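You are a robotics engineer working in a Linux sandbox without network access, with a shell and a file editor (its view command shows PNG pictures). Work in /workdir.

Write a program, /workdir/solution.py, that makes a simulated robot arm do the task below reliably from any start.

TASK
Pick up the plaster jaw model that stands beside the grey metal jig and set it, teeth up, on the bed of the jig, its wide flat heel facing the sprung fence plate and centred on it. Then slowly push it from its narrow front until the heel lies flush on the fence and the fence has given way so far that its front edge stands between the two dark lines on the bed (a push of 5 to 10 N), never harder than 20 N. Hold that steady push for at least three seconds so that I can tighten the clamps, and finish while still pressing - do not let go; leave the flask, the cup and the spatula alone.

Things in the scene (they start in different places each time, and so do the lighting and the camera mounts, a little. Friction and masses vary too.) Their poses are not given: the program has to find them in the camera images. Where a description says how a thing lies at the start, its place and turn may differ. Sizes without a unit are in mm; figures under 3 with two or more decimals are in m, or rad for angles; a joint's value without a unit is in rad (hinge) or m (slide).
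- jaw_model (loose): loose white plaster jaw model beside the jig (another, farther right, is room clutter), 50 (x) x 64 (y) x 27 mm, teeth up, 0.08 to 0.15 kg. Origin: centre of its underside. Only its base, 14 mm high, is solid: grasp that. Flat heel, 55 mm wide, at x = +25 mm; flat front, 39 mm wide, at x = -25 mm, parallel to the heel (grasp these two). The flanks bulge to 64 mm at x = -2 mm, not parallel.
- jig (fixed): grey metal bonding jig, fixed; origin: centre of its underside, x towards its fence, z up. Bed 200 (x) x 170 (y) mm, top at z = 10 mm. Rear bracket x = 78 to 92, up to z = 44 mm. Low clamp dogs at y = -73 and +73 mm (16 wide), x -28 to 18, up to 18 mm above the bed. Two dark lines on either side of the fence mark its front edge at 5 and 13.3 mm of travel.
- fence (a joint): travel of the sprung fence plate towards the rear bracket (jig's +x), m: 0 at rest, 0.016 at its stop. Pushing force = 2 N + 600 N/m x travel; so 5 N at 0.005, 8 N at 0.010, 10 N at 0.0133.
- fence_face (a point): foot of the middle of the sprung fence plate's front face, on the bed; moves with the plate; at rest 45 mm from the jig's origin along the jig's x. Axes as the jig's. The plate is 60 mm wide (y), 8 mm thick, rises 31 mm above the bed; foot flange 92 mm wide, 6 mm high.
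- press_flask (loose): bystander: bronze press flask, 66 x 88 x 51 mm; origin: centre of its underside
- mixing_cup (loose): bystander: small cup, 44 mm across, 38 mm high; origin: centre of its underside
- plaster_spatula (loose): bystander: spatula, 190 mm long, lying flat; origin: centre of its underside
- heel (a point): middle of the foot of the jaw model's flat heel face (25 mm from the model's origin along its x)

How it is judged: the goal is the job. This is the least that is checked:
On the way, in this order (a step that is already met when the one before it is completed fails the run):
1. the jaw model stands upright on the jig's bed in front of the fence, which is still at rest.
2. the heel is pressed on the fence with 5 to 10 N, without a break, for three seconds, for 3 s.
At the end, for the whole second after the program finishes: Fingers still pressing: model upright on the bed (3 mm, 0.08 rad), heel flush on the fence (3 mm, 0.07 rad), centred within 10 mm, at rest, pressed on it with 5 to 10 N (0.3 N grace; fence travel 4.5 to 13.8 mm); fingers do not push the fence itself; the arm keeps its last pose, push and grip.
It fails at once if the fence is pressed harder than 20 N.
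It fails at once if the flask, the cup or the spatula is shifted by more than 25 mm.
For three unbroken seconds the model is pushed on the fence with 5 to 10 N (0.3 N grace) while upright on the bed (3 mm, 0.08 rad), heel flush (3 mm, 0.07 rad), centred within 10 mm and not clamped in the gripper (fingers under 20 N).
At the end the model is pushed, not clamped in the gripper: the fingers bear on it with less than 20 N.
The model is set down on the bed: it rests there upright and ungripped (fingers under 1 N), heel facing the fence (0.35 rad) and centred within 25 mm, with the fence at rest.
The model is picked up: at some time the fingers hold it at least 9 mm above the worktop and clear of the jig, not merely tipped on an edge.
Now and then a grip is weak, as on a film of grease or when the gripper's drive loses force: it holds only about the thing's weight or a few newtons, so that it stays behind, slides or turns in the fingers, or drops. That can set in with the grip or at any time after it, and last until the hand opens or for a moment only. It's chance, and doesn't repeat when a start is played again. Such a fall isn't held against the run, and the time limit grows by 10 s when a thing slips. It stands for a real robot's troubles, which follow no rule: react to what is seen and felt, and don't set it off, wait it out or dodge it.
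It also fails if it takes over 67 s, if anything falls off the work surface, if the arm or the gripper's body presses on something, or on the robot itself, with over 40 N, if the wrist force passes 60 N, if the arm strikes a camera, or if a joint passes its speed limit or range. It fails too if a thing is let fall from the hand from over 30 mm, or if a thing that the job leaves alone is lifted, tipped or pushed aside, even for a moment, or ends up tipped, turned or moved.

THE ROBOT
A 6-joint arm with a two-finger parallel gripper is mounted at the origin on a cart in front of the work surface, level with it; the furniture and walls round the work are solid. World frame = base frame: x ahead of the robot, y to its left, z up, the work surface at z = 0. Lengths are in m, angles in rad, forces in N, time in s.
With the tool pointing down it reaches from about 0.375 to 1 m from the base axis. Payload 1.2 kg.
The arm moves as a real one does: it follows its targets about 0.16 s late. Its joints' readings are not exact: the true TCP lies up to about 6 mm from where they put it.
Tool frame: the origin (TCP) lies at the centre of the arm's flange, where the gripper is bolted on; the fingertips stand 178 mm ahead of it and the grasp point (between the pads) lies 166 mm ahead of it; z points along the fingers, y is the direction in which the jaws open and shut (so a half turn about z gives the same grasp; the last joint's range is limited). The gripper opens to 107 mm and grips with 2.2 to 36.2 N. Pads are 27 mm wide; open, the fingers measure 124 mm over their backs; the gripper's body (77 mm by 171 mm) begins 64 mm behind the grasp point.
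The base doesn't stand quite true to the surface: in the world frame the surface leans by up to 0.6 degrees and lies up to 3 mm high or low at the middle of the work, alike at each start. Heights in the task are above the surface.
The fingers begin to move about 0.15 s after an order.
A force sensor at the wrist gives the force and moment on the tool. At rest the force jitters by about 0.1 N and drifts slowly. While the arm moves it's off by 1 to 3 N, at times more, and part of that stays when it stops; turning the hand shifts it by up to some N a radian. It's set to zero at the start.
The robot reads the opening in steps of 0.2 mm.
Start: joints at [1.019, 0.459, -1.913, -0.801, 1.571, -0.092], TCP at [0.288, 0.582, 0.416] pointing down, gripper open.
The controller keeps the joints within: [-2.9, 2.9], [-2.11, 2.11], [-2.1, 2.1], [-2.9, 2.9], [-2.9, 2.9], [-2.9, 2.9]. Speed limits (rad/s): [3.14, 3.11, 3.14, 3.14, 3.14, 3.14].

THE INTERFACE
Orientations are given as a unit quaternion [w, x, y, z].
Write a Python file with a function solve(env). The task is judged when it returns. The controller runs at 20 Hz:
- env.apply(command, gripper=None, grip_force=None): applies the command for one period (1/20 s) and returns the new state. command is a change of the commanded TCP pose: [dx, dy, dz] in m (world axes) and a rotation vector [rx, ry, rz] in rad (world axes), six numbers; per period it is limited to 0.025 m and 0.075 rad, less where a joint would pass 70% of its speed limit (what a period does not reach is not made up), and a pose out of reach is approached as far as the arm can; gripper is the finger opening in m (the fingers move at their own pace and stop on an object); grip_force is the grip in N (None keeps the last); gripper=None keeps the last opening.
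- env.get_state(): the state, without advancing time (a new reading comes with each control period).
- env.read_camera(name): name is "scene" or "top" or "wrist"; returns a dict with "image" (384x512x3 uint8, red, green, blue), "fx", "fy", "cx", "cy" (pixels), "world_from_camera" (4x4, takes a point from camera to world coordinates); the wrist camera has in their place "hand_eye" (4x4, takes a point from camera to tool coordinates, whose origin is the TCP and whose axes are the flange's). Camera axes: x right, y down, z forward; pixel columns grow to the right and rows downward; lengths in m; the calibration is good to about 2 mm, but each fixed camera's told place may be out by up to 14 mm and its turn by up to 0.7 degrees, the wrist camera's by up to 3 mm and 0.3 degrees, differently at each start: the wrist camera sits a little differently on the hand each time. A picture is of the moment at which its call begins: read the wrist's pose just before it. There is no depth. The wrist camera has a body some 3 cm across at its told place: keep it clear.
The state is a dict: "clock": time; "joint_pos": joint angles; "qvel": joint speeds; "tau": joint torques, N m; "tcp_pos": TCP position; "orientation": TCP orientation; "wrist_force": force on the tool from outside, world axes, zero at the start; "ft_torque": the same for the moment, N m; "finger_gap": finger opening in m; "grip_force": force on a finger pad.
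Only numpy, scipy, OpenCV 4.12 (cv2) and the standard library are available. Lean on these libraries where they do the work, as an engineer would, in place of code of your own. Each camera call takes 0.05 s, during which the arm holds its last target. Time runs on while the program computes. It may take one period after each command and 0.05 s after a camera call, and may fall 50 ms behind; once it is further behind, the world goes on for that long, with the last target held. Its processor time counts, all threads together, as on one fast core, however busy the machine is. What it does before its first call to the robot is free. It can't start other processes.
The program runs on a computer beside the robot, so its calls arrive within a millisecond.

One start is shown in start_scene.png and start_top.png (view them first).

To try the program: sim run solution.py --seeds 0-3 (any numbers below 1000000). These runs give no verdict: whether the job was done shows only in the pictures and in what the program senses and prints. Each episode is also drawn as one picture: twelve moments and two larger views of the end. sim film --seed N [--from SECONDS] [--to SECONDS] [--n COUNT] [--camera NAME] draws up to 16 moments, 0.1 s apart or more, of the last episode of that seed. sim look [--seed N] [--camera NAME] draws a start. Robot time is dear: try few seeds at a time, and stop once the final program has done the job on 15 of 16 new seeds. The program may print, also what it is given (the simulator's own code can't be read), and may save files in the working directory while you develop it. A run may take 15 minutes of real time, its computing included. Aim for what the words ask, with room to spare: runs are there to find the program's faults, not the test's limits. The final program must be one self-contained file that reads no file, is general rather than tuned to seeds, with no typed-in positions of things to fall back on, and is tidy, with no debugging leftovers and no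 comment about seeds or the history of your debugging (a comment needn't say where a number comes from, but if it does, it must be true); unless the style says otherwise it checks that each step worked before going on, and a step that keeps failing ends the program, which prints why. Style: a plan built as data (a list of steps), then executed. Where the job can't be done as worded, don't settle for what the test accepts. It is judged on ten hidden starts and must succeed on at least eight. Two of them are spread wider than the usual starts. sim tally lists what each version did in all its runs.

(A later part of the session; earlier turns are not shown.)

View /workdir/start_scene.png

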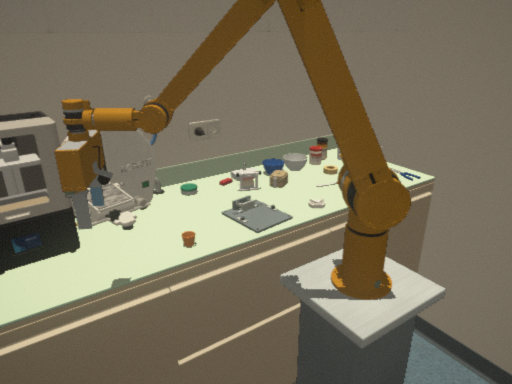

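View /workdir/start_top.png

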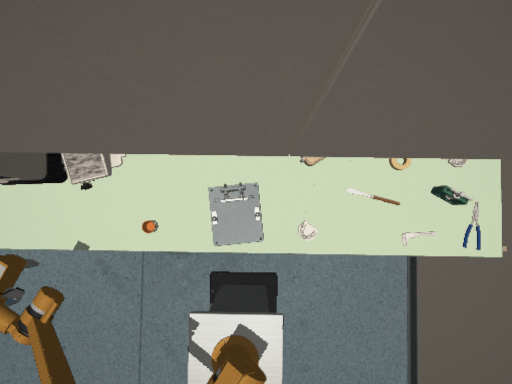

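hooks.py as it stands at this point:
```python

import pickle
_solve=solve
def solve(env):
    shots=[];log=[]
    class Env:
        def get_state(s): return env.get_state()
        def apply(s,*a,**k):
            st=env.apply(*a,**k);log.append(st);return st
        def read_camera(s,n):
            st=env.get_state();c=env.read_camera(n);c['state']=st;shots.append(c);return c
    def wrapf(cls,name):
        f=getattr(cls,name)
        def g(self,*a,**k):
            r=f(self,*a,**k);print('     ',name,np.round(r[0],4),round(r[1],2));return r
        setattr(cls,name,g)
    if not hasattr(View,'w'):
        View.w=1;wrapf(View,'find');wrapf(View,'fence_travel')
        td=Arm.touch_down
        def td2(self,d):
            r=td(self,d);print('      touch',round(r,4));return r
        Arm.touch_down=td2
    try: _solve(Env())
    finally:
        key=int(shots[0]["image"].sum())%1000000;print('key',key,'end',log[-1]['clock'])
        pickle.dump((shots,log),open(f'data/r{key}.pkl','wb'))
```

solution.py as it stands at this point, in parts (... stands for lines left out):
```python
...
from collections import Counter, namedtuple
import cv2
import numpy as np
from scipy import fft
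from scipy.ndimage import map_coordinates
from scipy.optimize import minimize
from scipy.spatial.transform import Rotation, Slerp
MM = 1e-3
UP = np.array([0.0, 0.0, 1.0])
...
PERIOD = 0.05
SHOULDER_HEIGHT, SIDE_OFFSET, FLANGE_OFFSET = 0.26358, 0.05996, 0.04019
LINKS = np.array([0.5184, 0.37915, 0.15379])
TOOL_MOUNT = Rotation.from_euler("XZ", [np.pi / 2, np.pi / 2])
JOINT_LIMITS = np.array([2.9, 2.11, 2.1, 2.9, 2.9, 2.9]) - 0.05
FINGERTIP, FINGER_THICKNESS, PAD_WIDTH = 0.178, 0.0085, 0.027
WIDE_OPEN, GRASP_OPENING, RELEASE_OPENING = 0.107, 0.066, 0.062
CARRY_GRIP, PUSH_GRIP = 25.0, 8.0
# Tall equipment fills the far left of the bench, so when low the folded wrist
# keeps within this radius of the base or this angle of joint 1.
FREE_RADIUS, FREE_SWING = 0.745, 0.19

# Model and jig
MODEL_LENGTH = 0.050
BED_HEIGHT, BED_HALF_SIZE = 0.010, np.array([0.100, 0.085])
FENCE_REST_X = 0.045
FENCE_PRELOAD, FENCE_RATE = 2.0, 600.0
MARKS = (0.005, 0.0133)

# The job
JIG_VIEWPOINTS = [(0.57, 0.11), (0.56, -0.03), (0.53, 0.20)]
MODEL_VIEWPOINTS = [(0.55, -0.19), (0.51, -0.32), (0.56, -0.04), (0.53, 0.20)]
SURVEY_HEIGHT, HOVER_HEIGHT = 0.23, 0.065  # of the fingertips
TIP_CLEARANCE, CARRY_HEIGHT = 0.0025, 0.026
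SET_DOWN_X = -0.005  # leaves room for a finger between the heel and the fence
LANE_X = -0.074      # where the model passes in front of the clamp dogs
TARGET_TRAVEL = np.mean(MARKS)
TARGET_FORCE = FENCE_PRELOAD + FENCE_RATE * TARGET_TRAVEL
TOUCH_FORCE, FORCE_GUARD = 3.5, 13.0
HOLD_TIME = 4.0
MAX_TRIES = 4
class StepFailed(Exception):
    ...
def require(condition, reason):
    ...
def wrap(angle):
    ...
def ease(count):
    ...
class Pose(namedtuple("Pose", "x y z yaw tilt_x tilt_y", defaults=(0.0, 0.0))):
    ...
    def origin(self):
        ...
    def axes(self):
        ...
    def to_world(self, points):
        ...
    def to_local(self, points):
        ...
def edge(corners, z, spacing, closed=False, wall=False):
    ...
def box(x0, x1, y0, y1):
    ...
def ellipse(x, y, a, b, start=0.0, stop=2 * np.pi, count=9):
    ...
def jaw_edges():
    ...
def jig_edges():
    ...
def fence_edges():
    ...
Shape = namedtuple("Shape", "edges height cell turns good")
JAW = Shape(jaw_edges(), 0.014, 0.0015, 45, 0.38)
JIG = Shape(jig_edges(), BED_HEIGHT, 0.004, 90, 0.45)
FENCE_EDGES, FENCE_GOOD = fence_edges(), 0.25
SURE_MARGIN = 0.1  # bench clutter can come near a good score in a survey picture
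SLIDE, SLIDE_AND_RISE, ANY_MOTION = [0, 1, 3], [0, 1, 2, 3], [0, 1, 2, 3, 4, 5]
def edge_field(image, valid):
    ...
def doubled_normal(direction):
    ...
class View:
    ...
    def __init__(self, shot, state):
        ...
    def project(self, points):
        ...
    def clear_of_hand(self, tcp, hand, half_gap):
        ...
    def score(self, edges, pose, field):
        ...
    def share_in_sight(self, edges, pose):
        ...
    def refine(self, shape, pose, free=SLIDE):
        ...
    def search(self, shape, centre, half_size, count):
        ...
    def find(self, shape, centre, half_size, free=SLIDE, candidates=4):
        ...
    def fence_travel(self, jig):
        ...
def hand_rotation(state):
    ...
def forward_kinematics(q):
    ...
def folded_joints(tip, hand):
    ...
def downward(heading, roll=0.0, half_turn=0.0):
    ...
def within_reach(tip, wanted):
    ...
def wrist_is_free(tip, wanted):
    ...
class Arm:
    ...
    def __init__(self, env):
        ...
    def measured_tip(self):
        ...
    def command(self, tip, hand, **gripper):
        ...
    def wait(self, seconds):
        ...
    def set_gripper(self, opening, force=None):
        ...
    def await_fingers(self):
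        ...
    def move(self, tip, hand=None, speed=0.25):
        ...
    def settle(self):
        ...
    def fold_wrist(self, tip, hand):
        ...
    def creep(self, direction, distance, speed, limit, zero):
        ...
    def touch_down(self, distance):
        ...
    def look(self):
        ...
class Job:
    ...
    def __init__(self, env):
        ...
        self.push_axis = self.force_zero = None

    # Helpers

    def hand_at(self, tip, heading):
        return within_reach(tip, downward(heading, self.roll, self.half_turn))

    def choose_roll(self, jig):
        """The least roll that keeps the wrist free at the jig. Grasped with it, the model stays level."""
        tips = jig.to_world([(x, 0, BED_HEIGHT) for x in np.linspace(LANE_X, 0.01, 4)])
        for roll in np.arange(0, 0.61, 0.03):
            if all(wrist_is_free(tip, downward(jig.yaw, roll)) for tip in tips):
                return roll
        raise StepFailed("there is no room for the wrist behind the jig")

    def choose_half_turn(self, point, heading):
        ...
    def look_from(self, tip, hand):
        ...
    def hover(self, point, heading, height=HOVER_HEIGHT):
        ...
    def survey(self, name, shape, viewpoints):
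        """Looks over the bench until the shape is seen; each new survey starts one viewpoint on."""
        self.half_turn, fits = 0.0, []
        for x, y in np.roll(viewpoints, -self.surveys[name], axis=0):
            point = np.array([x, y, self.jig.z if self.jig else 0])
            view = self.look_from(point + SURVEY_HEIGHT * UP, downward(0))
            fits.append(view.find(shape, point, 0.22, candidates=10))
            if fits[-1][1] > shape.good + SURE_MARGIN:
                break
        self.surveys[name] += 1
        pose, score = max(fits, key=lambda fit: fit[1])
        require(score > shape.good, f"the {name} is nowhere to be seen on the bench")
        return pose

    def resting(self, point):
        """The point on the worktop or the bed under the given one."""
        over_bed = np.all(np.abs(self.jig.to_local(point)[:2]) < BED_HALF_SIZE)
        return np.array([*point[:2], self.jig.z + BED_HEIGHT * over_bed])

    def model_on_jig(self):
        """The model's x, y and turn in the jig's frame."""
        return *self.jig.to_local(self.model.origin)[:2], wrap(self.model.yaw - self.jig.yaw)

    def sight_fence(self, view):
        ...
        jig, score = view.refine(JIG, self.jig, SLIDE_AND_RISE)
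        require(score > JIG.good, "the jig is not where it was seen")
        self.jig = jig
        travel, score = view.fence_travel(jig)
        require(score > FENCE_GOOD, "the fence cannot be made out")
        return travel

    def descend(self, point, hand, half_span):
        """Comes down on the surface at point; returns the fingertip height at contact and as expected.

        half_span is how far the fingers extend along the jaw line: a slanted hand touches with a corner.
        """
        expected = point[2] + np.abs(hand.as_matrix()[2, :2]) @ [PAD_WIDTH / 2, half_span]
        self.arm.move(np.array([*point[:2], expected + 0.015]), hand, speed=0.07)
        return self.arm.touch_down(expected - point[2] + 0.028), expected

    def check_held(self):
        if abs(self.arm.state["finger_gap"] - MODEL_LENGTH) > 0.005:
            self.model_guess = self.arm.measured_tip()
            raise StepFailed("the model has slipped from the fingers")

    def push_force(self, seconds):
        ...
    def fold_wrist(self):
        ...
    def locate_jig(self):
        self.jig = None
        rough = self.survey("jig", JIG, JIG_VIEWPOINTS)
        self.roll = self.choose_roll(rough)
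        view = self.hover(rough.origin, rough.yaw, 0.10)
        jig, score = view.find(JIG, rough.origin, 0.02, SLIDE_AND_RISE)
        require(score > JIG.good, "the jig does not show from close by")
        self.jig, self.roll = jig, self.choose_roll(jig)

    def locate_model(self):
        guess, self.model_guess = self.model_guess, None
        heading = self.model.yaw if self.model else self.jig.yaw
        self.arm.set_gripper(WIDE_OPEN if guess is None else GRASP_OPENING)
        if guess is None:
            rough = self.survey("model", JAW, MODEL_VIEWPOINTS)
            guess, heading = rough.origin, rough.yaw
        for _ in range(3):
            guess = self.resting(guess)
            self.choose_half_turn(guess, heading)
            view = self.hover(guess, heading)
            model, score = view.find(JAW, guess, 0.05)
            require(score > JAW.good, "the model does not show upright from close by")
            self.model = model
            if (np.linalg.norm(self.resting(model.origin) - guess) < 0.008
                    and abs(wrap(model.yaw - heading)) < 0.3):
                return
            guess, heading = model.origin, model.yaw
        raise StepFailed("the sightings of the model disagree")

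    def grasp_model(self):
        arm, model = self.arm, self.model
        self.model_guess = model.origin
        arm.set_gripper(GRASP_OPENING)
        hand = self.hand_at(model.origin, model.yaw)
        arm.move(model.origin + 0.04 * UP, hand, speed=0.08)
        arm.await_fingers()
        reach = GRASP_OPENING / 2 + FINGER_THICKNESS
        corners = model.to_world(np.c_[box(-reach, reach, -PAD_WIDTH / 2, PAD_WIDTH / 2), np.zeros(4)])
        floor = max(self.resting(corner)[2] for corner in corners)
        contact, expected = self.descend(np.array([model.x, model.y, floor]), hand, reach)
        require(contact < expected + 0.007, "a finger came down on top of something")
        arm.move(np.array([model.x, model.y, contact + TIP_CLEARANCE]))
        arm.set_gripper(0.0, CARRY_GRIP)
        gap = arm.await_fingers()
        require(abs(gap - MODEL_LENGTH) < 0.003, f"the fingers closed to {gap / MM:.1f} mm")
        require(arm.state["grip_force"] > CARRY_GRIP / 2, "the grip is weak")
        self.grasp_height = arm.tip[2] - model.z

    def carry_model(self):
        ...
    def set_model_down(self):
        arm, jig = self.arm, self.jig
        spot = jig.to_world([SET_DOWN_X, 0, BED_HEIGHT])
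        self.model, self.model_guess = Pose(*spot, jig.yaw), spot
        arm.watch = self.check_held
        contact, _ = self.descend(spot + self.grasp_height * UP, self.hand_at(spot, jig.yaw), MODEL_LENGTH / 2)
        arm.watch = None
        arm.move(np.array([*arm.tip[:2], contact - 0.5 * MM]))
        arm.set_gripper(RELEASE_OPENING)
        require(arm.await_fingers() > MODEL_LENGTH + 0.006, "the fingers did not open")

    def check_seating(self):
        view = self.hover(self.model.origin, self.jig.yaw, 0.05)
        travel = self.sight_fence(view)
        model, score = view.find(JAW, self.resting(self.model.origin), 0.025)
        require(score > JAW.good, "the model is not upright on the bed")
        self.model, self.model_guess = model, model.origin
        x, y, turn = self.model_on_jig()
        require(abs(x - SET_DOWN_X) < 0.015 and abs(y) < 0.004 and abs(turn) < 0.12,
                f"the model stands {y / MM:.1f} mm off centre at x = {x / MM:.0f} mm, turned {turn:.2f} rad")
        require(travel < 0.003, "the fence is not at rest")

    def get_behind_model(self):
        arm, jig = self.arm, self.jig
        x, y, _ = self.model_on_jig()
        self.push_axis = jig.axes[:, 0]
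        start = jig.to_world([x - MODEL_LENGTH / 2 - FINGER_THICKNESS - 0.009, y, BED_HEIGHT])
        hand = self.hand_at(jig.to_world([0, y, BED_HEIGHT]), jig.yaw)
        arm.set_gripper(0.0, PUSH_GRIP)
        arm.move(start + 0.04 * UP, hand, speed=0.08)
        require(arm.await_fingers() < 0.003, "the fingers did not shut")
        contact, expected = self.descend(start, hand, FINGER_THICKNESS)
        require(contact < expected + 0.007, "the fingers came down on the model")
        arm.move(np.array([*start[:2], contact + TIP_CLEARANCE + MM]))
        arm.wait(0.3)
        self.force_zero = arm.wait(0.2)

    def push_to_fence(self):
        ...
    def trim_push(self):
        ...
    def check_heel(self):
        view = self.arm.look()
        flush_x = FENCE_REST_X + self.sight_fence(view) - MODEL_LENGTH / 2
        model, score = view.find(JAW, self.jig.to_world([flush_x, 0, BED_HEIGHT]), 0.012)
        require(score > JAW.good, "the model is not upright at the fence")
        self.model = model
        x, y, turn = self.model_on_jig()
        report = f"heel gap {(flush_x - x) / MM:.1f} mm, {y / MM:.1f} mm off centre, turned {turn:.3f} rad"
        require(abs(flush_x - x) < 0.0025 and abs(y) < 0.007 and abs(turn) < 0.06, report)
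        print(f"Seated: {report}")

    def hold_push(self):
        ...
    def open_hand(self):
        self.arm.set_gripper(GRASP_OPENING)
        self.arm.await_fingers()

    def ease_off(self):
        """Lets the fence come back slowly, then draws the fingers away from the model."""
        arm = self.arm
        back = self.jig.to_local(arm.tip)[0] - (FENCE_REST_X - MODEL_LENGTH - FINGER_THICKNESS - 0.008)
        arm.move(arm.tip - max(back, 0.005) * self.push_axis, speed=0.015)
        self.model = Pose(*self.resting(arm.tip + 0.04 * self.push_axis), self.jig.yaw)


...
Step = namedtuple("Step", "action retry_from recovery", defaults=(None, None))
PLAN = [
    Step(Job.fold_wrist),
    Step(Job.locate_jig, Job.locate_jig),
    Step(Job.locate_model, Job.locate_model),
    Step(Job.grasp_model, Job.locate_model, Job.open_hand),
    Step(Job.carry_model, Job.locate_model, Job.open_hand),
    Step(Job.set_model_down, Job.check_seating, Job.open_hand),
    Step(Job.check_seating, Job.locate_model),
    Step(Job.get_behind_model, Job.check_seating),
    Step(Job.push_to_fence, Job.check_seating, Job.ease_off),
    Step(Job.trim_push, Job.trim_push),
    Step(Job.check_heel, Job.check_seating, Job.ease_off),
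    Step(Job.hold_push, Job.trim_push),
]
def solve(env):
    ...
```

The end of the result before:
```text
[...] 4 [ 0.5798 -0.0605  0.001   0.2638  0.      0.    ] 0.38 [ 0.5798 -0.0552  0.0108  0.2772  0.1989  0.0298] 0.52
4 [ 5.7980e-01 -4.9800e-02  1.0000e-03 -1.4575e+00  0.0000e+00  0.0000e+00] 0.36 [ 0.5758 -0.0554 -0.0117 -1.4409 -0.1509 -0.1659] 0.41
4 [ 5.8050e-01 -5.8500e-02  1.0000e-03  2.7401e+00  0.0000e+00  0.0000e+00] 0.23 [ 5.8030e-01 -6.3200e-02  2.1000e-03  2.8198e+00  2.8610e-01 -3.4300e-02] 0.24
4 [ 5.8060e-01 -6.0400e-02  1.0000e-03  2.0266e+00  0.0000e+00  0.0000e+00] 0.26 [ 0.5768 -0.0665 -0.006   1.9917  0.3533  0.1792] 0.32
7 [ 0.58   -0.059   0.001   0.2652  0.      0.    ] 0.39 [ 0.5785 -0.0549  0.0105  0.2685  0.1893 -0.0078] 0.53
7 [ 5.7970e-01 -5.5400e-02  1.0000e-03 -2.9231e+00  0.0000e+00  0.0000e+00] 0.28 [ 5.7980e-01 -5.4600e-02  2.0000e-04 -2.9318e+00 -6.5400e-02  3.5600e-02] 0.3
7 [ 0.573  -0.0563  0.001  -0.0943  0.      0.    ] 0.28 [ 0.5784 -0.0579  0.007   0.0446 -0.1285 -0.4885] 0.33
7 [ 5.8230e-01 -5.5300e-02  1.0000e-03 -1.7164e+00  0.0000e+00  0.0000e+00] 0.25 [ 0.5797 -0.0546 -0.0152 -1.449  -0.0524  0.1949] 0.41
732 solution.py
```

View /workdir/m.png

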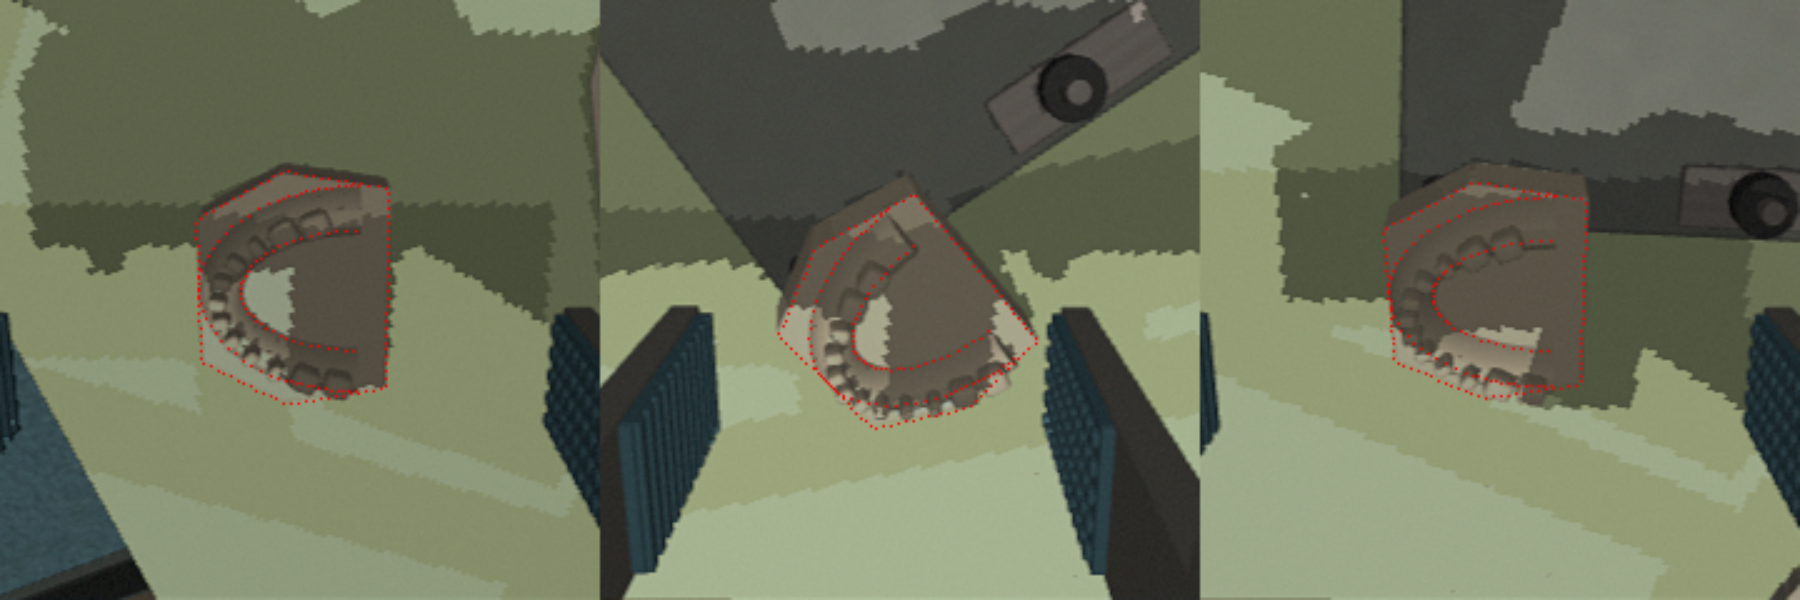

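```bash
cd /workdir; python3 - <<'E'
s=open('solution.py').read()
def rep(a,b):
    global s
    assert a in s,a
    s=s.replace(a,b)
rep('''    def resting(self, point):
        """The point on the worktop or the bed under the given one."""
        over_bed = np.all(np.abs(self.jig.to_local(point)[:2]) < BED_HALF_SIZE)
        return np.array([*point[:2], self.jig.z + BED_HEIGHT * over_bed])
''','''    def beyond_rim(self, point):
        """How far outside the bed the point lies; negative over the bed."""
        return np.max(np.abs(self.jig.to_local(point)[:2]) - BED_HALF_SIZE)

    def resting(self, point):
        """The point on the worktop or the bed under the given one."""
        return np.array([*point[:2], self.jig.z + BED_HEIGHT * (self.beyond_rim(point) < 0)])
''')
rep('''            model, score = view.find(JAW, guess, 0.05)
''','''            model, score = view.find(JAW, guess, 0.05)
            if abs(self.beyond_rim(model.origin)) < MODEL_WIDTH / 2:  # it may be leaning on the rim
                leaning, score = view.find(JAW, guess, 0.05, ANY_MOTION)
                model = Pose(*self.resting(leaning.origin), leaning.yaw)
''')
rep("MODEL_LENGTH = 0.050","MODEL_LENGTH, MODEL_WIDTH = 0.050, 0.064")
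rep("def choose_roll(self, jig):","@staticmethod\n    def choose_roll(jig):")
open('solution.py','w').write(s)
E
(cat solution.py drop.py hooks.py; echo "DROPY=0.112") > d2.py
(cat solution.py hooks.py; printf '_lk=Arm.look\ndef lk(s):\n    JOINT_LIMITS[3]=2.45\n    return _lk(s)\nArm.look=lk\n') > d3.py
sim run d2.py --seeds 44; sim run d3.py --seeds 41; sed -n '1,/^class Job/p' solution.py
```

```text
seed 44: stopped at 46.23 s: the force at the wrist passed 60 N (46.23 s, 0.91 s of it while the program computed)
  peaks (forces smoothed over 0.04 s; joint_speed as a share of its limit): {'wrist_N': 60.02, 'joint_speed': 0.43}
  printed:
          find [0.5666 0.0538 0.     0.2877 0.     0.    ] 0.7
          find [0.5673 0.0558 0.0025 0.2885 0.     0.    ] 0.78
          find [ 0.4844 -0.1232  0.0025 -0.3083  0.      0.    ] 0.68
          find [ 0.4861 -0.1223  0.0025 -0.2917  0.      0.    ] 0.6
          touch 0.0016
       INJECT [-0.074 -0.107  0.028]
    14.7 s: carry_model failed: the model has slipped from the fingers
          find [ 0.5225 -0.0628  0.0125  0.3667  0.      0.    ] 0.45
          find [ 0.521  -0.0599  0.0117  0.3532  0.1682  0.0278] 0.56
          find [ 0.5235 -0.0651  0.0025  0.3551  0.      0.    ] 0.45
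          find [ 0.522  -0.0609  0.011   0.3569  0.1624 -0.0065] 0.55
          touch 0.0016
          touch 0.0135
          fence_travel 0.0006 0.51
          find [0.5609 0.0525 0.0125 0.323  0.     0.    ] 0.65
          touch 0.0115
          fence_travel 0.0092 0.72
          fence_travel 0.0092 0.72
          find [ 0.6053  0.0749  0.0134 -1.6671  0.      0.    ] 0.39
    40.6 s: check_heel failed: heel gap -12.1 mm, 7.2 mm off centre, turned -1.956 rad
          fence_travel -0.0008 0.64
          find [0.5873 0.0613 0.0149 0.2969 0.     0.    ] 0.67
    43.2 s: check_seating failed: the model stands -0.5 mm off centre at x = 19 mm, turned 0.00 rad
          find [0.5872 0.0609 0.0149 0.2973 0.     0.    ] 0.7
          touch 0.0408
    46.1 s: grasp_model failed: a finger came down on top of something
    key 584291 end 46.2083
seed 44 drawn, picture: /workdir/pics/film_26_44.png
1 run
seed 41: ran (37.8 s, 0.3 s of it while the program computed)
  peaks (forces smoothed over 0.04 s; joint_speed as a share of its limit): {'wrist_N': 9.95, 'joint_speed': 0.43}
  printed:
          find [0.6571 0.0536 0.     0.2061 0.     0.    ] 0.68
          find [0.6564 0.0548 0.0023 0.206  0.     0.    ] 0.74
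          find [ 0.6225 -0.2866  0.0023  0.4864  0.      0.    ] 0.47
          find [ 0.6231 -0.2855  0.0023  0.4684  0.      0.    ] 0.66
          find [ 0.6217 -0.2866  0.0023  0.4829  0.      0.    ] 0.51
          touch 0.0051
          touch 0.0203
          fence_travel -0.0006 0.43
          find [0.6512 0.0533 0.0141 0.2205 0.     0.    ] 0.64
          touch 0.012
          fence_travel 0.0086 0.72
          fence_travel 0.0086 0.71
          find [0.6857 0.0609 0.0139 0.2195 0.     0.    ] 0.57
    Seated: heel gap -0.2 mm, -0.3 mm off centre, turned 0.015 rad
          fence_travel 0.0088 0.71
    Held for 4 s and still pressing: the fence stands at 8.8 mm (7.3 N), the wrist felt 7.6 to 7.8 N
    key 925256 end 36.45
seed 41 drawn, picture: /workdir/pics/film_27_41.png
1 run
"""Set the plaster jaw model on the bonding jig and hold it against the sprung fence.

The jig and the model are found by matching their edges in wrist-camera pictures,
heights are found by touch, and the push is set by the fence's travel as seen against
the bed, with the wrist force as a guard and a cross-check. PLAN lists the steps.
Lengths are in m, angles in rad, forces in N, unless a name or comment says mm.
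"""
from collections import Counter, namedtuple

import cv2
import numpy as np
from scipy import fft
from scipy.ndimage import map_coordinates
from scipy.optimize import minimize
from scipy.spatial.transform import Rotation, Slerp

MM = 1e-3
UP = np.array([0.0, 0.0, 1.0])

# Arm and gripper
PERIOD = 0.05
SHOULDER_HEIGHT, SIDE_OFFSET, FLANGE_OFFSET = 0.26358, 0.05996, 0.04019
LINKS = np.array([0.5184, 0.37915, 0.15379])
TOOL_MOUNT = Rotation.from_euler("XZ", [np.pi / 2, np.pi / 2])
JOINT_LIMITS = np.array([2.9, 2.11, 2.1, 2.9, 2.9, 2.9]) - 0.05
FINGERTIP, FINGER_THICKNESS, PAD_WIDTH = 0.178, 0.0085, 0.027
WIDE_OPEN, GRASP_OPENING, RELEASE_OPENING = 0.107, 0.066, 0.062
CARRY_GRIP, PUSH_GRIP = 25.0, 8.0
# Tall equipment fills the far left of the bench, so when low the folded wrist
# keeps within this radius of the base or this angle of joint 1.
FREE_RADIUS, FREE_SWING = 0.745, 0.19

# Model and jig
MODEL_LENGTH, MODEL_WIDTH = 0.050, 0.064
BED_HEIGHT, BED_HALF_SIZE = 0.010, np.array([0.100, 0.085])
FENCE_REST_X = 0.045
FENCE_PRELOAD, FENCE_RATE = 2.0, 600.0
MARKS = (0.005, 0.0133)

# The job
JIG_VIEWPOINTS = [(0.57, 0.11), (0.56, -0.03), (0.53, 0.20)]
MODEL_VIEWPOINTS = [(0.55, -0.19), (0.51, -0.32), (0.56, -0.04), (0.53, 0.20)]
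SURVEY_HEIGHT, HOVER_HEIGHT = 0.23, 0.065  # of the fingertips
TIP_CLEARANCE, CARRY_HEIGHT = 0.0025, 0.026
SET_DOWN_X = -0.005  # leaves room for a finger between the heel and the fence
LANE_X = -0.074      # where the model passes in front of the clamp dogs
TARGET_TRAVEL = np.mean(MARKS)
TARGET_FORCE = FENCE_PRELOAD + FENCE_RATE * TARGET_TRAVEL
TOUCH_FORCE, FORCE_GUARD = 3.5, 13.0
HOLD_TIME = 4.0
MAX_TRIES = 4


class StepFailed(Exception):
    """A step's check did not pass; the message says why."""


def require(condition, reason):
    if not condition:
        raise StepFailed(reason)


def wrap(angle):
    return (angle + np.pi) % (2 * np.pi) - np.pi


def ease(count):
    """Fractions from 0 (left out) to 1 that start and stop gently."""
    u = np.arange(1, count + 1) / count
    return u * u * (3 - 2 * u)


class Pose(namedtuple("Pose", "x y z yaw tilt_x tilt_y", defaults=(0.0, 0.0))):
    """Place and turn of something that stands upright, or nearly so."""

    @property
    def origin(self):
        return np.array(self[:3])

    @property
    def axes(self):
        return cv2.Rodrigues(self.yaw * UP)[0] @ cv2.Rodrigues(np.array([self.tilt_x, self.tilt_y, 0.0]))[0]

    def to_world(self, points):
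        return np.asarray(points) @ self.axes.T + self.origin

    def to_local(self, points):
        return (np.asarray(points) - self.origin) @ self.axes


# ---------------------------------------------------------------------------- shapes

def edge(corners, z, spacing, closed=False, wall=False):
    """Samples of a level polyline given in mm. Rows: point, direction, wall flag.

    An edge at the foot of a wall runs anticlockwise and shows only from outside.
    """
    corners = np.array([*corners, corners[0]] if closed else corners, float)
    rows = []
    for a, b in zip(corners, corners[1:]):
        length = np.linalg.norm(b - a)
        count = max(1, round(length / spacing))
        for u in (np.arange(count) + 0.5) / count:
            rows.append([*(a + u * (b - a)) * MM, z * MM, *(b - a) / length, 0, wall])
    return np.array(rows)


def box(x0, x1, y0, y1):
    return [(x0, y0), (x1, y0), (x1, y1), (x0, y1)]


def ellipse(x, y, a, b, start=0.0, stop=2 * np.pi, count=9):
    t = np.linspace(start, stop, count)
    return np.c_[x + a * np.cos(t), y + b * np.sin(t)]


def jaw_edges():
    base = [(25, -27.5), (25, 27.5), (-2, 32), (-25, 19.5), (-25, -19.5), (-2, -32)]
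    gum = [ellipse(17.4, 0, a, b, np.pi / 2, 1.5 * np.pi, 41) for a, b in ((42, 27.8), (31, 16.2))]
    return np.vstack([edge(0.985 * np.array(base), 14, 2, closed=True),
                      edge(base, 0, 3, closed=True, wall=True),
                      *(edge(arch, 14, 2) for arch in gum)])


def jig_edges():
    parts = [edge(box(-100, 100, -85, 85), 9.5, 5, closed=True)]
    for side in (-1, 1):
        parts.append(edge(box(-28, 18, 65 * side, 81 * side), 16, 6, closed=True))
        parts += [edge(ellipse(x, 76 * side, 4, 4), 10.5, 4) for x in (-91, 91)]
        parts += [edge([(x, 49 * side), (x, 67 * side)], 10, 1.5) for x in (50, 58.3)]
    return np.vstack(parts)


def fence_edges():
    flanges = [edge([(45, 32 * side), (45, 46 * side), (53, 46 * side), (53, 32 * side)], 16, 1)
               for side in (-1, 1)]
    return np.vstack([*flanges, edge(box(45, 53, -30, 30), 41, 2, closed=True)])


# height: of the plane searched; cell, turns: the search grid; good: least score trusted
Shape = namedtuple("Shape", "edges height cell turns good")
JAW = Shape(jaw_edges(), 0.014, 0.0015, 45, 0.38)
JIG = Shape(jig_edges(), BED_HEIGHT, 0.004, 90, 0.45)
FENCE_EDGES, FENCE_GOOD = fence_edges(), 0.25
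SURE_MARGIN = 0.1  # bench clutter can come near a good score in a survey picture


# ---------------------------------------------------------------------------- vision

# Which fields of a Pose a fit may change
SLIDE, SLIDE_AND_RISE, ANY_MOTION = [0, 1, 3], [0, 1, 2, 3], [0, 1, 2, 3, 4, 5]


def edge_field(image, valid):
    """Per pixel, the edge normal as a doubled-angle vector, of length near 1 on any clear edge.

    Faint colour edges thus count as much as the hard edges of shadows.
    """
    level = cv2.GaussianBlur(np.log(image.astype(np.float32) + 20), (0, 0), 0.6)
    gx = cv2.Sobel(level, cv2.CV_32F, 1, 0, scale=1 / 8)
    gy = cv2.Sobel(level, cv2.CV_32F, 0, 1, scale=1 / 8)
    xx, yy, xy = (cv2.transform(product, np.ones((1, 3))) for product in (gx * gx, gy * gy, gx * gy))
    strength = xx + yy
    weight = valid / (np.sqrt(strength + 0.008 ** 2) * (np.sqrt(strength) + 0.003))
    return np.dstack([(xx - yy) * weight, 2 * xy * weight]).astype(np.float32)


def doubled_normal(direction):
    """What edge_field shows, as a complex number, on edges that run in these directions."""
    along = direction[:, 0] + 1j * direction[:, 1]
    return -along / along.conj()


class View:
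    """One wrist-camera picture with the camera's pose."""

    def __init__(self, shot, state):
        self.image = shot["image"]
        self.focal = np.array([shot["fx"], shot["fy"]])
        self.centre = np.array([shot["cx"], shot["cy"]])
        tcp, hand = state["tcp_pos"], hand_rotation(state)
        self.eye = tcp + hand.apply(shot["hand_eye"][:3, 3])
        self.axes = hand.as_matrix() @ shot["hand_eye"][:3, :3]
        self.valid = self.clear_of_hand(tcp, hand, state["finger_gap"] / 2)
        field = edge_field(self.image, self.valid)
        self.coarse, self.fine = (cv2.GaussianBlur(field, (0, 0), blur) for blur in (2.0, 0.8))

    def project(self, points):
        p = (points - self.eye) @ self.axes
        return p[..., :2] / p[..., 2:] * self.focal + self.centre

    def clear_of_hand(self, tcp, hand, half_gap):
        valid = np.ones(self.image.shape[:2], np.uint8)
        blocks = [((-0.022, 0.022), (-0.11, 0.11), (0.06, 0.094))]
        blocks += [((-0.017, 0.017), (side * (half_gap - 0.004), side * (half_gap + 0.016)), (0.09, 0.18))
                   for side in (-1, 1)]
        for block in blocks:
            corners = np.stack(np.meshgrid(*block), -1).reshape(-1, 3)
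            pixels = self.project(tcp + hand.apply(corners)).astype(np.int32)
            cv2.fillConvexPoly(valid, cv2.convexHull(pixels), 0)
        return valid

    def score(self, edges, pose, field):
        """How well the picture shows these edges at this pose: 0 by chance, 1 at best."""
        points, along = pose.to_world(edges[:, :3]), edges[:, 3:6] @ pose.axes.T
        sight = self.eye - points
        facing = (along[:, 1] * sight[:, 0] - along[:, 0] * sight[:, 1]) / sight[:, 2]
        weight = np.where(edges[:, 6] > 0, np.clip(facing / 0.2, 0, 1), 1)
        pixels = self.project(points)
        normal = doubled_normal(self.project(points + MM * along) - pixels)
        seen = np.stack([map_coordinates(field[..., k], pixels.T[::-1], order=1) for k in (0, 1)], -1)
        return np.average(seen[:, 0] * normal.real + seen[:, 1] * normal.imag, weights=weight)

    def share_in_sight(self, edges, pose):
        """The share of the edges not hidden by the hand or out of the picture, counted as at least 0.7."""
        pixels = self.project(pose.to_world(edges[:, :3]))
        return max(map_coordinates(self.valid, pixels.T[::-1], order=0).mean(), 0.7)

    def refine(self, shape, pose, free=SLIDE):
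        """The best-fitting pose near the given one, and its score."""
        unit = np.diag([MM, MM, 2 * MM, MM / np.abs(shape.edges[:, :2]).max(), 0.08, 0.08])[free]
        for field, reach in ((self.coarse, 2.0), (self.fine, 0.6)):
            fit = minimize(lambda step: -self.score(shape.edges, Pose(*(pose + step @ unit)), field),
                           np.zeros(len(unit)), method="Nelder-Mead",
                           options=dict(initial_simplex=reach * np.eye(len(unit) + 1, len(unit), -1),
                                        xatol=reach / 10, fatol=1e-3, maxfev=50 * len(unit)))
            pose = Pose(*(pose + fit.x @ unit))
        return pose, -fit.fun / self.share_in_sight(shape.edges, pose)

    def search(self, shape, centre, half_size, count):
        """Likely poses in a square around centre, by template matching in a plan view."""
        margin = int(np.linalg.norm(shape.edges[:, :2], axis=1).max() / shape.cell) + 2
        cells = int(half_size / shape.cell)
        ticks = np.arange(-cells - margin, cells + margin + 1) * shape.cell
        x, y = np.meshgrid(centre[0] + ticks, centre[1] + ticks)
        pixels = self.project(np.dstack([x, y, np.full_like(x, centre[2] + shape.height)])).astype(np.float32)
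        footprint = shape.cell * self.focal[0] / (self.eye[2] - centre[2])
        plan = cv2.remap(cv2.GaussianBlur(self.image, (0, 0), 0.3 * footprint), pixels, None,
                         cv2.INTER_LINEAR, borderMode=cv2.BORDER_REPLICATE)
        field = edge_field(plan, cv2.remap(self.valid, pixels, None, cv2.INTER_NEAREST))
        field = field.view(np.complex64)[..., 0]
        size = fft.next_fast_len(len(ticks))
        spectrum = fft.fft2(field, (size, size))

        edges = shape.edges[shape.edges[:, 6] == 0]
        yaws = np.linspace(-np.pi, np.pi, shape.turns, endpoint=False)
        match = np.empty((shape.turns, 2 * cells + 1, 2 * cells + 1), np.float32)
        for k, yaw in enumerate(yaws):
            axes = Pose(0, 0, 0, yaw).axes
            column, row, _ = np.rint(edges[:, :3] @ axes.T / shape.cell + margin).astype(int).T
            template = np.zeros((2 * margin + 1, 2 * margin + 1), np.complex64)
            np.add.at(template, (row, column), doubled_normal((edges[:, 3:6] @ axes.T)[:, :2]))
            product = spectrum * fft.fft2(template, (size, size)).conj()
            match[k] = fft.ifft2(product).real[:2 * cells + 1, :2 * cells + 1]

        poses = []
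        for _ in range(count):
            k, row, column = np.unravel_index(match.argmax(), match.shape)
            poses.append(Pose(*(centre[:2] + (np.array([column, row]) - cells) * shape.cell), centre[2], yaws[k]))
            similar = np.abs(wrap(yaws - yaws[k])) < 0.6
            match[similar, max(row - 8, 0):row + 9, max(column - 8, 0):column + 9] = -np.inf
        return poses

    def find(self, shape, centre, half_size, free=SLIDE, candidates=4):
        """The best pose of the shape in a square around centre, and its score."""
        poses = self.search(shape, centre, half_size, candidates)
        return max((self.refine(shape, pose, free) for pose in poses), key=lambda fit: fit[1])

    def fence_travel(self, jig):
        """How far the fence has given way, and the score of that reading."""
        travels = np.arange(-2, 18, 0.2) * MM
        scores = [self.score(FENCE_EDGES, Pose(*jig.to_world([t, 0, 0]), jig.yaw), self.fine) for t in travels]
        return travels[np.argmax(scores)], max(scores) / self.share_in_sight(FENCE_EDGES, jig)


# ---------------------------------------------------------------------------- arm

def hand_rotation(state):
    return Rotation.from_quat(state["orientation"], scalar_first=True)


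def forward_kinematics(q):
    """Fingertip position and hand rotation for the joint angles q."""
    pitch = np.cumsum([q[1], -q[2], q[3]])
    base = Rotation.from_euler("z", q[0])
    hand = base * Rotation.from_euler("YZY", [pitch[2], q[4], -q[5]]) * TOOL_MOUNT
    wrist = base.apply([LINKS @ np.sin(pitch), SIDE_OFFSET, SHOULDER_HEIGHT + LINKS @ np.cos(pitch)])
    return wrist + hand.apply(UP) * (FLANGE_OFFSET + FINGERTIP), hand


def folded_joints(tip, hand):
    """Joint angles with the last link folded back towards the base; None if out of range."""
    wrist = tip - hand.apply(UP) * (FLANGE_OFFSET + FINGERTIP)
    radius = np.hypot(*wrist[:2])
    q1 = np.arctan2(wrist[1], wrist[0]) - np.arcsin(SIDE_OFFSET / radius)
    pitch, roll, spin = (Rotation.from_euler("z", -q1) * hand * TOOL_MOUNT.inv()).as_euler("YZY")
    pitch, roll, spin = pitch + np.pi, -roll, spin + np.pi
    out = np.sqrt(radius ** 2 - SIDE_OFFSET ** 2) - LINKS[2] * np.sin(pitch)
    rise = wrist[2] - SHOULDER_HEIGHT - LINKS[2] * np.cos(pitch)
    cos_elbow = (out ** 2 + rise ** 2 - LINKS[0] ** 2 - LINKS[1] ** 2) / (2 * LINKS[0] * LINKS[1])
    if abs(cos_elbow) > 0.94:
        return None
    elbow = np.arccos(cos_elbow)
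    q2 = np.arctan2(out, rise) - np.arctan2(LINKS[1] * np.sin(elbow), LINKS[0] + LINKS[1] * cos_elbow)
    q = np.array([q1, q2, -elbow, wrap(pitch - q2 - elbow), roll, wrap(-spin)])
    return q if np.all(np.abs(q) < JOINT_LIMITS) else None


def downward(heading, roll=0.0, half_turn=0.0):
    """Hand rotation with the jaws along heading and the fingers down, rolled about that line."""
    return Rotation.from_euler("ZXZ", [heading, np.pi + roll, -np.pi / 2 - half_turn])


def within_reach(tip, wanted):
    """The wanted hand rotation, leant outwards just enough to reach tip."""
    lean_axis = np.cross(tip, UP) / np.hypot(*tip[:2])
    for lean in np.arange(0, 0.5, 0.01):
        hand = Rotation.from_rotvec(lean * lean_axis) * wanted
        if folded_joints(tip, hand) is not None:
            return hand
    raise StepFailed(f"the point {np.round(tip, 3)} is out of reach")


def wrist_is_free(tip, wanted):
    q = folded_joints(tip, within_reach(tip, wanted))
    return q[0] < FREE_SWING or LINKS[:2] @ np.sin([q[1], q[1] - q[2]]) < FREE_RADIUS


class Arm:
    """Commands the arm by its fingertip position and hand rotation."""

    def __init__(self, env):
        self.env = env
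        self.state = env.get_state()
        self.tip, self.hand = self.measured_tip(), hand_rotation(self.state)
        self.watch = None  # called after every period; may raise StepFailed

    def measured_tip(self):
        return self.state["tcp_pos"] + hand_rotation(self.state).apply(UP) * FINGERTIP

    def command(self, tip, hand, **gripper):
        shift = tip - self.tip - (hand.apply(UP) - self.hand.apply(UP)) * FINGERTIP
        self.state = self.env.apply(np.r_[shift, (hand * self.hand.inv()).as_rotvec()], **gripper)
        self.tip, self.hand = np.array(tip), hand
        if self.watch:
            self.watch()

    def wait(self, seconds):
        """Holds still and returns the mean wrist force."""
        forces = []
        for _ in range(round(seconds / PERIOD)):
            self.command(self.tip, self.hand)
            forces.append(self.state["wrist_force"])
        return np.mean(forces, axis=0)

    def set_gripper(self, opening, force=None):
        self.command(self.tip, self.hand, gripper=opening, grip_force=force)

    def await_fingers(self):
        """Waits until the fingers have stopped and returns their gap."""
        self.wait(0.25)
        for _ in range(20):
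            before = self.state["finger_gap"]
            self.wait(0.1)
            if abs(self.state["finger_gap"] - before) < 0.3 * MM:
                break
        return self.state["finger_gap"]

    def move(self, tip, hand=None, speed=0.25):
        """Straight fingertip move at the given mean speed."""
        start, hand = self.tip, self.hand if hand is None else hand
        keys, angle = [self.hand, hand], (hand * self.hand.inv()).magnitude()
        goal = folded_joints(tip, hand)
        spin = 0 if goal is None else goal[5] - self.state["joint_pos"][5]
        if abs(spin) > 2.5:  # the shortest way round may lie beyond the last joint's range
            keys.insert(1, hand * Rotation.from_euler("z", -spin / 2))
            angle = max(angle, abs(spin))
        turn = Slerp(np.linspace(0, 1, len(keys)), Rotation.concatenate(keys))
        seconds = max(np.linalg.norm(tip - start) / speed, angle / 0.9, 0.4)
        for u in ease(int(seconds / PERIOD)):
            self.command(start + u * (tip - start), turn(u))

    def settle(self):
        """Waits for the arm to stop in free air and makes up what the controller did not reach."""
        tip, hand = self.tip, self.hand
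        for _ in range(3):
            self.wait(0.35)
            if (np.linalg.norm(self.measured_tip() - tip) < 2.5 * MM
                    and (hand_rotation(self.state) * hand.inv()).magnitude() < 0.01):
                return
            self.wait(0.2)
            self.tip, self.hand = self.measured_tip(), hand_rotation(self.state)
            self.move(tip, hand, speed=0.1)
        raise StepFailed("the arm does not reach its target")

    def fold_wrist(self, tip, hand):
        """Swings the last link under to face the base, without which the near bench is out of reach.

        Joint 4 slows while joint 5 passes through its singular zero.
        """
        start, goal = self.state["joint_pos"], folded_joints(tip, hand)
        for u in ease(84):
            q = start + u * (goal - start)
            q[3] += (goal[3] - start[3]) * 0.8 * np.sin(2 * np.pi * u) / (2 * np.pi)
            self.command(*forward_kinematics(q))

    def creep(self, direction, distance, speed, limit, zero):
        """Moves slowly until the force against the motion reaches limit; says whether it did."""
        count = max(1, round(distance / (speed * PERIOD)))
        for _ in range(count):
            self.command(self.tip + direction * distance / count, self.hand)
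            if (zero - self.state["wrist_force"]) @ direction > limit:
                return True
        return False

    def touch_down(self, distance):
        """Lowers the hand until it bears on something, and returns that fingertip height."""
        self.wait(0.25)
        zero, lowest = self.wait(0.1), self.tip[2] - distance
        while self.creep(-UP, self.tip[2] - lowest, 0.012, TOUCH_FORCE, zero):
            if (self.wait(0.15) - zero)[2] > TOUCH_FORCE:
                return self.measured_tip()[2]
        raise StepFailed("nothing was felt under the hand")

    def look(self):
        state = self.env.get_state()
        return View(self.env.read_camera("wrist"), state)


# ---------------------------------------------------------------------------- the job

class Job:
```

```bash
cd /workdir; python3 - <<'E'
s=open('solution.py').read()
def rep(a,b):
    global s
    assert a in s,a
    s=s.replace(a,b)
rep('''    def find(self, shape, centre, half_size, free=SLIDE, candidates=4):
        """The best pose of the shape in a square around centre, and its score."""
        poses = self.search(shape, centre, half_size, candidates)
''','''    def find(self, shape, expected, half_size, free=SLIDE, candidates=5):
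        """The best pose of the shape, at the expected one or in a square around it, and its score."""
        poses = [expected, *self.search(shape, expected.origin, half_size, candidates)]
''')
rep("view.find(shape, point, 0.22","view.find(shape, Pose(*point, 0), 0.22")
rep("view.find(JIG, rough.origin,","view.find(JIG, rough,")
rep("view.find(JAW, guess, 0.05)","view.find(JAW, Pose(*guess, heading), 0.05)")
rep("view.find(JAW, guess, 0.05, ANY","view.find(JAW, model, 0.03, ANY")
rep("view.find(JAW, self.resting(self.model.origin), 0.025)","view.find(JAW, Pose(*self.resting(self.model.origin), self.model.yaw), 0.025)")
rep('''        model, score = view.find(JAW, self.jig.to_world([flush_x, 0, BED_HEIGHT]), 0.012)
''','''        flush = self.jig.to_world([flush_x, self.model_on_jig()[1], BED_HEIGHT])
        model, score = view.find(JAW, Pose(*flush, self.jig.yaw), 0.012)
''')
rep("abs(y) < 0.007 and abs(turn) < 0.06","abs(y) < 0.008 and abs(turn) < 0.06")
rep("require(abs(x - SET_DOWN_X) < 0.015 and abs(y) < 0.004 and","require(x > SET_DOWN_X - 0.015 and abs(y) < 0.005 and")
a=s.index("    def touch_down(");b=s.index("    def look(self)")
s=s[:a]+'''    def touch_down(self, surface, half_span):
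        """Lowers the hand until it bears on the surface; returns the fingertip height then, and its excess.

        half_span is how far the fingers extend along the jaw line: a slanted hand touches with a corner.
        """
        expected = surface + np.abs(self.hand.as_matrix()[2, :2]) @ [PAD_WIDTH / 2, half_span]
        self.wait(0.25)
        zero = self.wait(0.1)
        if self.creep(-UP, max(self.tip[2] - expected - 0.013, 0), 0.03, 2 * TOUCH_FORCE, zero):
            self.command(self.measured_tip() + 5 * MM * UP, self.hand)
            raise StepFailed("something is in the way of the hand")
        while self.creep(-UP, self.tip[2] - surface + 0.013, 0.011, TOUCH_FORCE, zero):
            if (self.wait(0.15) - zero)[2] > TOUCH_FORCE:
                contact = self.measured_tip()[2]
                return contact, contact - expected
        raise StepFailed("nothing was felt under the hand")

'''+s[b:]
a=s.index("    def descend(");b=s.index("    def check_held")
s=s[:a]+s[b:]
a=s.index("        arm.set_gripper(GRASP_OPENING)\n        hand = self.hand_at(model");b=s.index("        arm.move(np.array([model.x, model.y, contact")
s=s[:a]+'''        reach = GRASP_OPENING / 2 + FINGER_THICKNESS
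        corners = model.to_world(np.c_[box(-reach, reach, -PAD_WIDTH / 2, PAD_WIDTH / 2), np.zeros(4)])
        require(not any(0.043 < x < 0.1 and abs(y) < 0.05 for x, y, _ in self.jig.to_local(corners)),
                "the fence leaves no room for the fingers")
        arm.set_gripper(GRASP_OPENING)
        arm.await_fingers()
        arm.move(model.origin + 0.04 * UP, self.hand_at(model.origin, model.yaw), speed=0.08)
        contact, excess = arm.touch_down(max(self.resting(corner)[2] for corner in corners), reach)
        require(excess < 0.007, "a finger came down on top of something")
'''+s[b:]
rep("contact, _ = self.descend(spot + self.grasp_height * UP, self.hand_at(spot, jig.yaw), MODEL_LENGTH / 2)","contact, _ = arm.touch_down(spot[2] + self.grasp_height, MODEL_LENGTH / 2)")
rep("contact, expected = self.descend(start, hand, FINGER_THICKNESS)","contact, excess = arm.touch_down(start[2], FINGER_THICKNESS)")
rep("contact < expected + 0.007","excess < 0.007")
rep("start + 0.04 * UP, hand","start + 0.035 * UP, hand")
rep("self.model = Pose(*self.resting(arm.tip + 0.04 * self.push_axis), self.jig.yaw)",
    "at_fence = self.jig.to_world([FENCE_REST_X - MODEL_LENGTH / 2, self.model_on_jig()[1], BED_HEIGHT])\n        self.model = Pose(*at_fence, self.jig.yaw)")
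open('solution.py','w').write(s)
h=open('hooks.py').read()
h=h.replace("def td2(self,d):","def td2(self,*d):").replace("td(self,d)","td(self,*d)").replace("round(r,4));return","np.round(r,4));return")
open('hooks.py','w').write(h)
E
cat > fail.py <<'E'

_c=Job.check_heel
def check_heel(self):
    _c(self)
    if not hasattr(self,'ff'):
        self.ff=1;raise StepFailed('INJECTED')
PLAN[10]=PLAN[10]._replace(action=check_heel)
E
(cat solution.py drop.py fail.py hooks.py; echo "DROPY=0.112") > d2.py; sim run d2.py --seeds 44
```

```text
seed 44: ran (59.14 s, 1.54 s of it while the program computed)
  peaks (forces smoothed over 0.04 s; joint_speed as a share of its limit): {'wrist_N': 10.86, 'joint_speed': 0.43}
  printed:
          find [0.5666 0.0538 0.     0.2877 0.     0.    ] 0.7
          find [0.5673 0.0558 0.0025 0.2888 0.     0.    ] 0.78
          find [ 0.4843 -0.1234  0.0025 -0.2979  0.      0.    ] 0.68
          find [ 0.4861 -0.1223  0.0025 -0.2879  0.      0.    ] 0.59
          touch [ 0.0016 -0.0008]
       INJECT [-0.074 -0.107  0.028]
    15.6 s: carry_model failed: the model has slipped from the fingers
          find [ 0.5227 -0.0628  0.0125  0.366   0.      0.    ] 0.45
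          find [ 0.5213 -0.06    0.0117  0.3458  0.1539  0.0164] 0.56
          find [ 0.5232 -0.065   0.0025  0.3748  0.      0.    ] 0.42
          find [ 0.522  -0.0605  0.0117  0.3521  0.1714 -0.0086] 0.54
          touch [ 0.0031 -0.0093]
          touch [ 0.0154 -0.0002]
          fence_travel 0.0006 0.52
          find [0.5609 0.0524 0.0124 0.3234 0.     0.    ] 0.64
          touch [ 0.0115 -0.0009]
          fence_travel 0.009 0.73
          fence_travel 0.0088 0.73
          find [0.5964 0.0633 0.0136 0.3042 0.     0.    ] 0.62
    Seated: heel gap -0.4 mm, -1.5 mm off centre, turned 0.014 rad
    41.4 s: check_heel failed: INJECTED
          fence_travel 0.0006 0.68
          find [0.5874 0.0609 0.0135 0.2953 0.     0.    ] 0.68
          touch [ 0.0115 -0.002 ]
          fence_travel 0.0096 0.73
          fence_travel 0.0098 0.72
          find [0.5968 0.0639 0.0134 0.3025 0.     0.    ] 0.61
    Seated: heel gap -0.2 mm, -1.0 mm off centre, turned 0.015 rad
          fence_travel 0.0098 0.73
    Held for 4 s and still pressing: the fence stands at 9.8 mm (7.9 N), the wrist felt 7.4 to 7.7 N
    key 584291 end 57.7917
seed 44 drawn, picture: /workdir/pics/film_28_44.png
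1 run
```

```bash
cd /workdir; python3 -m pyflakes solution.py 2>&1 | head; awk 'length>115' solution.py; sim run solution.py --seeds 5000-5007
```

```text
seed 5000: ran (36.39 s, 0.54 s of it while the program computed)
  peaks (forces smoothed over 0.04 s; joint_speed as a share of its limit): {'wrist_N': 9.2, 'joint_speed': 0.43}
  printed:
    Seated: heel gap -0.3 mm, -0.3 mm off centre, turned 0.003 rad
    Held for 4 s and still pressing: the fence stands at 8.6 mm (7.2 N), the wrist felt 7.5 to 7.8 N
seed 5001: ran (36.09 s, 0.54 s of it while the program computed)
  peaks (forces smoothed over 0.04 s; joint_speed as a share of its limit): {'wrist_N': 10.74, 'joint_speed': 0.43}
  printed:
    Seated: heel gap -0.2 mm, 0.8 mm off centre, turned 0.005 rad
    Held for 4 s and still pressing: the fence stands at 10.2 mm (8.1 N), the wrist felt 7.7 to 7.9 N
seed 5002: ran (39.6 s, 0.6 s of it while the program computed)
  peaks (forces smoothed over 0.04 s; joint_speed as a share of its limit): {'wrist_N': 11.21, 'joint_speed': 0.43}
  printed:
    Seated: heel gap -0.1 mm, -0.0 mm off centre, turned -0.002 rad
    Held for 4 s and still pressing: the fence stands at 9.2 mm (7.5 N), the wrist felt 8.1 to 8.4 N
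seed 5003: ran (37.15 s, 0.55 s of it while the program computed)
  peaks (forces smoothed over 0.04 s; joint_speed as a share of its limit): {'wrist_N': 11.86, 'joint_speed': 0.43}
  printed:
    Seated: heel gap -0.2 mm, -0.3 mm off centre, turned -0.002 rad
    Held for 4 s and still pressing: the fence stands at 9.4 mm (7.6 N), the wrist felt 7.8 to 8.0 N
seed 5004: ran (37.38 s, 0.53 s of it while the program computed)
  peaks (forces smoothed over 0.04 s; joint_speed as a share of its limit): {'wrist_N': 12.62, 'joint_speed': 0.43}
  printed:
    Seated: heel gap -0.4 mm, 0.1 mm off centre, turned 0.010 rad
    Held for 4 s and still pressing: the fence stands at 8.6 mm (7.2 N), the wrist felt 7.6 to 7.8 N
seed 5005: ran (37.45 s, 0.65 s of it while the program computed)
  peaks (forces smoothed over 0.04 s; joint_speed as a share of its limit): {'wrist_N': 11.0, 'joint_speed': 0.43}
  printed:
    Seated: heel gap -0.1 mm, 0.4 mm off centre, turned -0.002 rad
    Held for 4 s and still pressing: the fence stands at 9.4 mm (7.6 N), the wrist felt 7.6 to 7.8 N
seed 5006: ran (36.43 s, 0.68 s of it while the program computed)
  peaks (forces smoothed over 0.04 s; joint_speed as a share of its limit): {'wrist_N': 11.25, 'joint_speed': 0.43}
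  printed:
    Seated: heel gap -0.1 mm, 0.3 mm off centre, turned 0.012 rad
    Held for 4 s and still pressing: the fence stands at 9.4 mm (7.6 N), the wrist felt 7.5 to 7.7 N
seed 5007: ran (43.97 s, 0.62 s of it while the program computed)
  peaks (forces smoothed over 0.04 s; joint_speed as a share of its limit): {'wrist_N': 10.75, 'joint_speed': 0.5}
  printed:
    14.2 s: carry_model failed: the model has slipped from the fingers
    Seated: heel gap -0.2 mm, 0.2 mm off centre, turned -0.009 rad
    Held for 4 s and still pressing: the fence stands at 8.8 mm (7.3 N), the wrist felt 7.0 to 7.4 N
seed 5000 drawn, picture: /workdir/pics/film_36_5000.png
seed 5001 drawn, picture: /workdir/pics/film_36_5001.png
seed 5002 drawn, picture: /workdir/pics/film_36_5002.png
seed 5003 drawn, picture: /workdir/pics/film_36_5003.png
seed 5004 drawn, picture: /workdir/pics/film_36_5004.png
seed 5005 drawn, picture: /workdir/pics/film_36_5005.png
seed 5006 drawn, picture: /workdir/pics/film_36_5006.png
seed 5007 drawn, picture: /workdir/pics/film_36_5007.png
8 run
```

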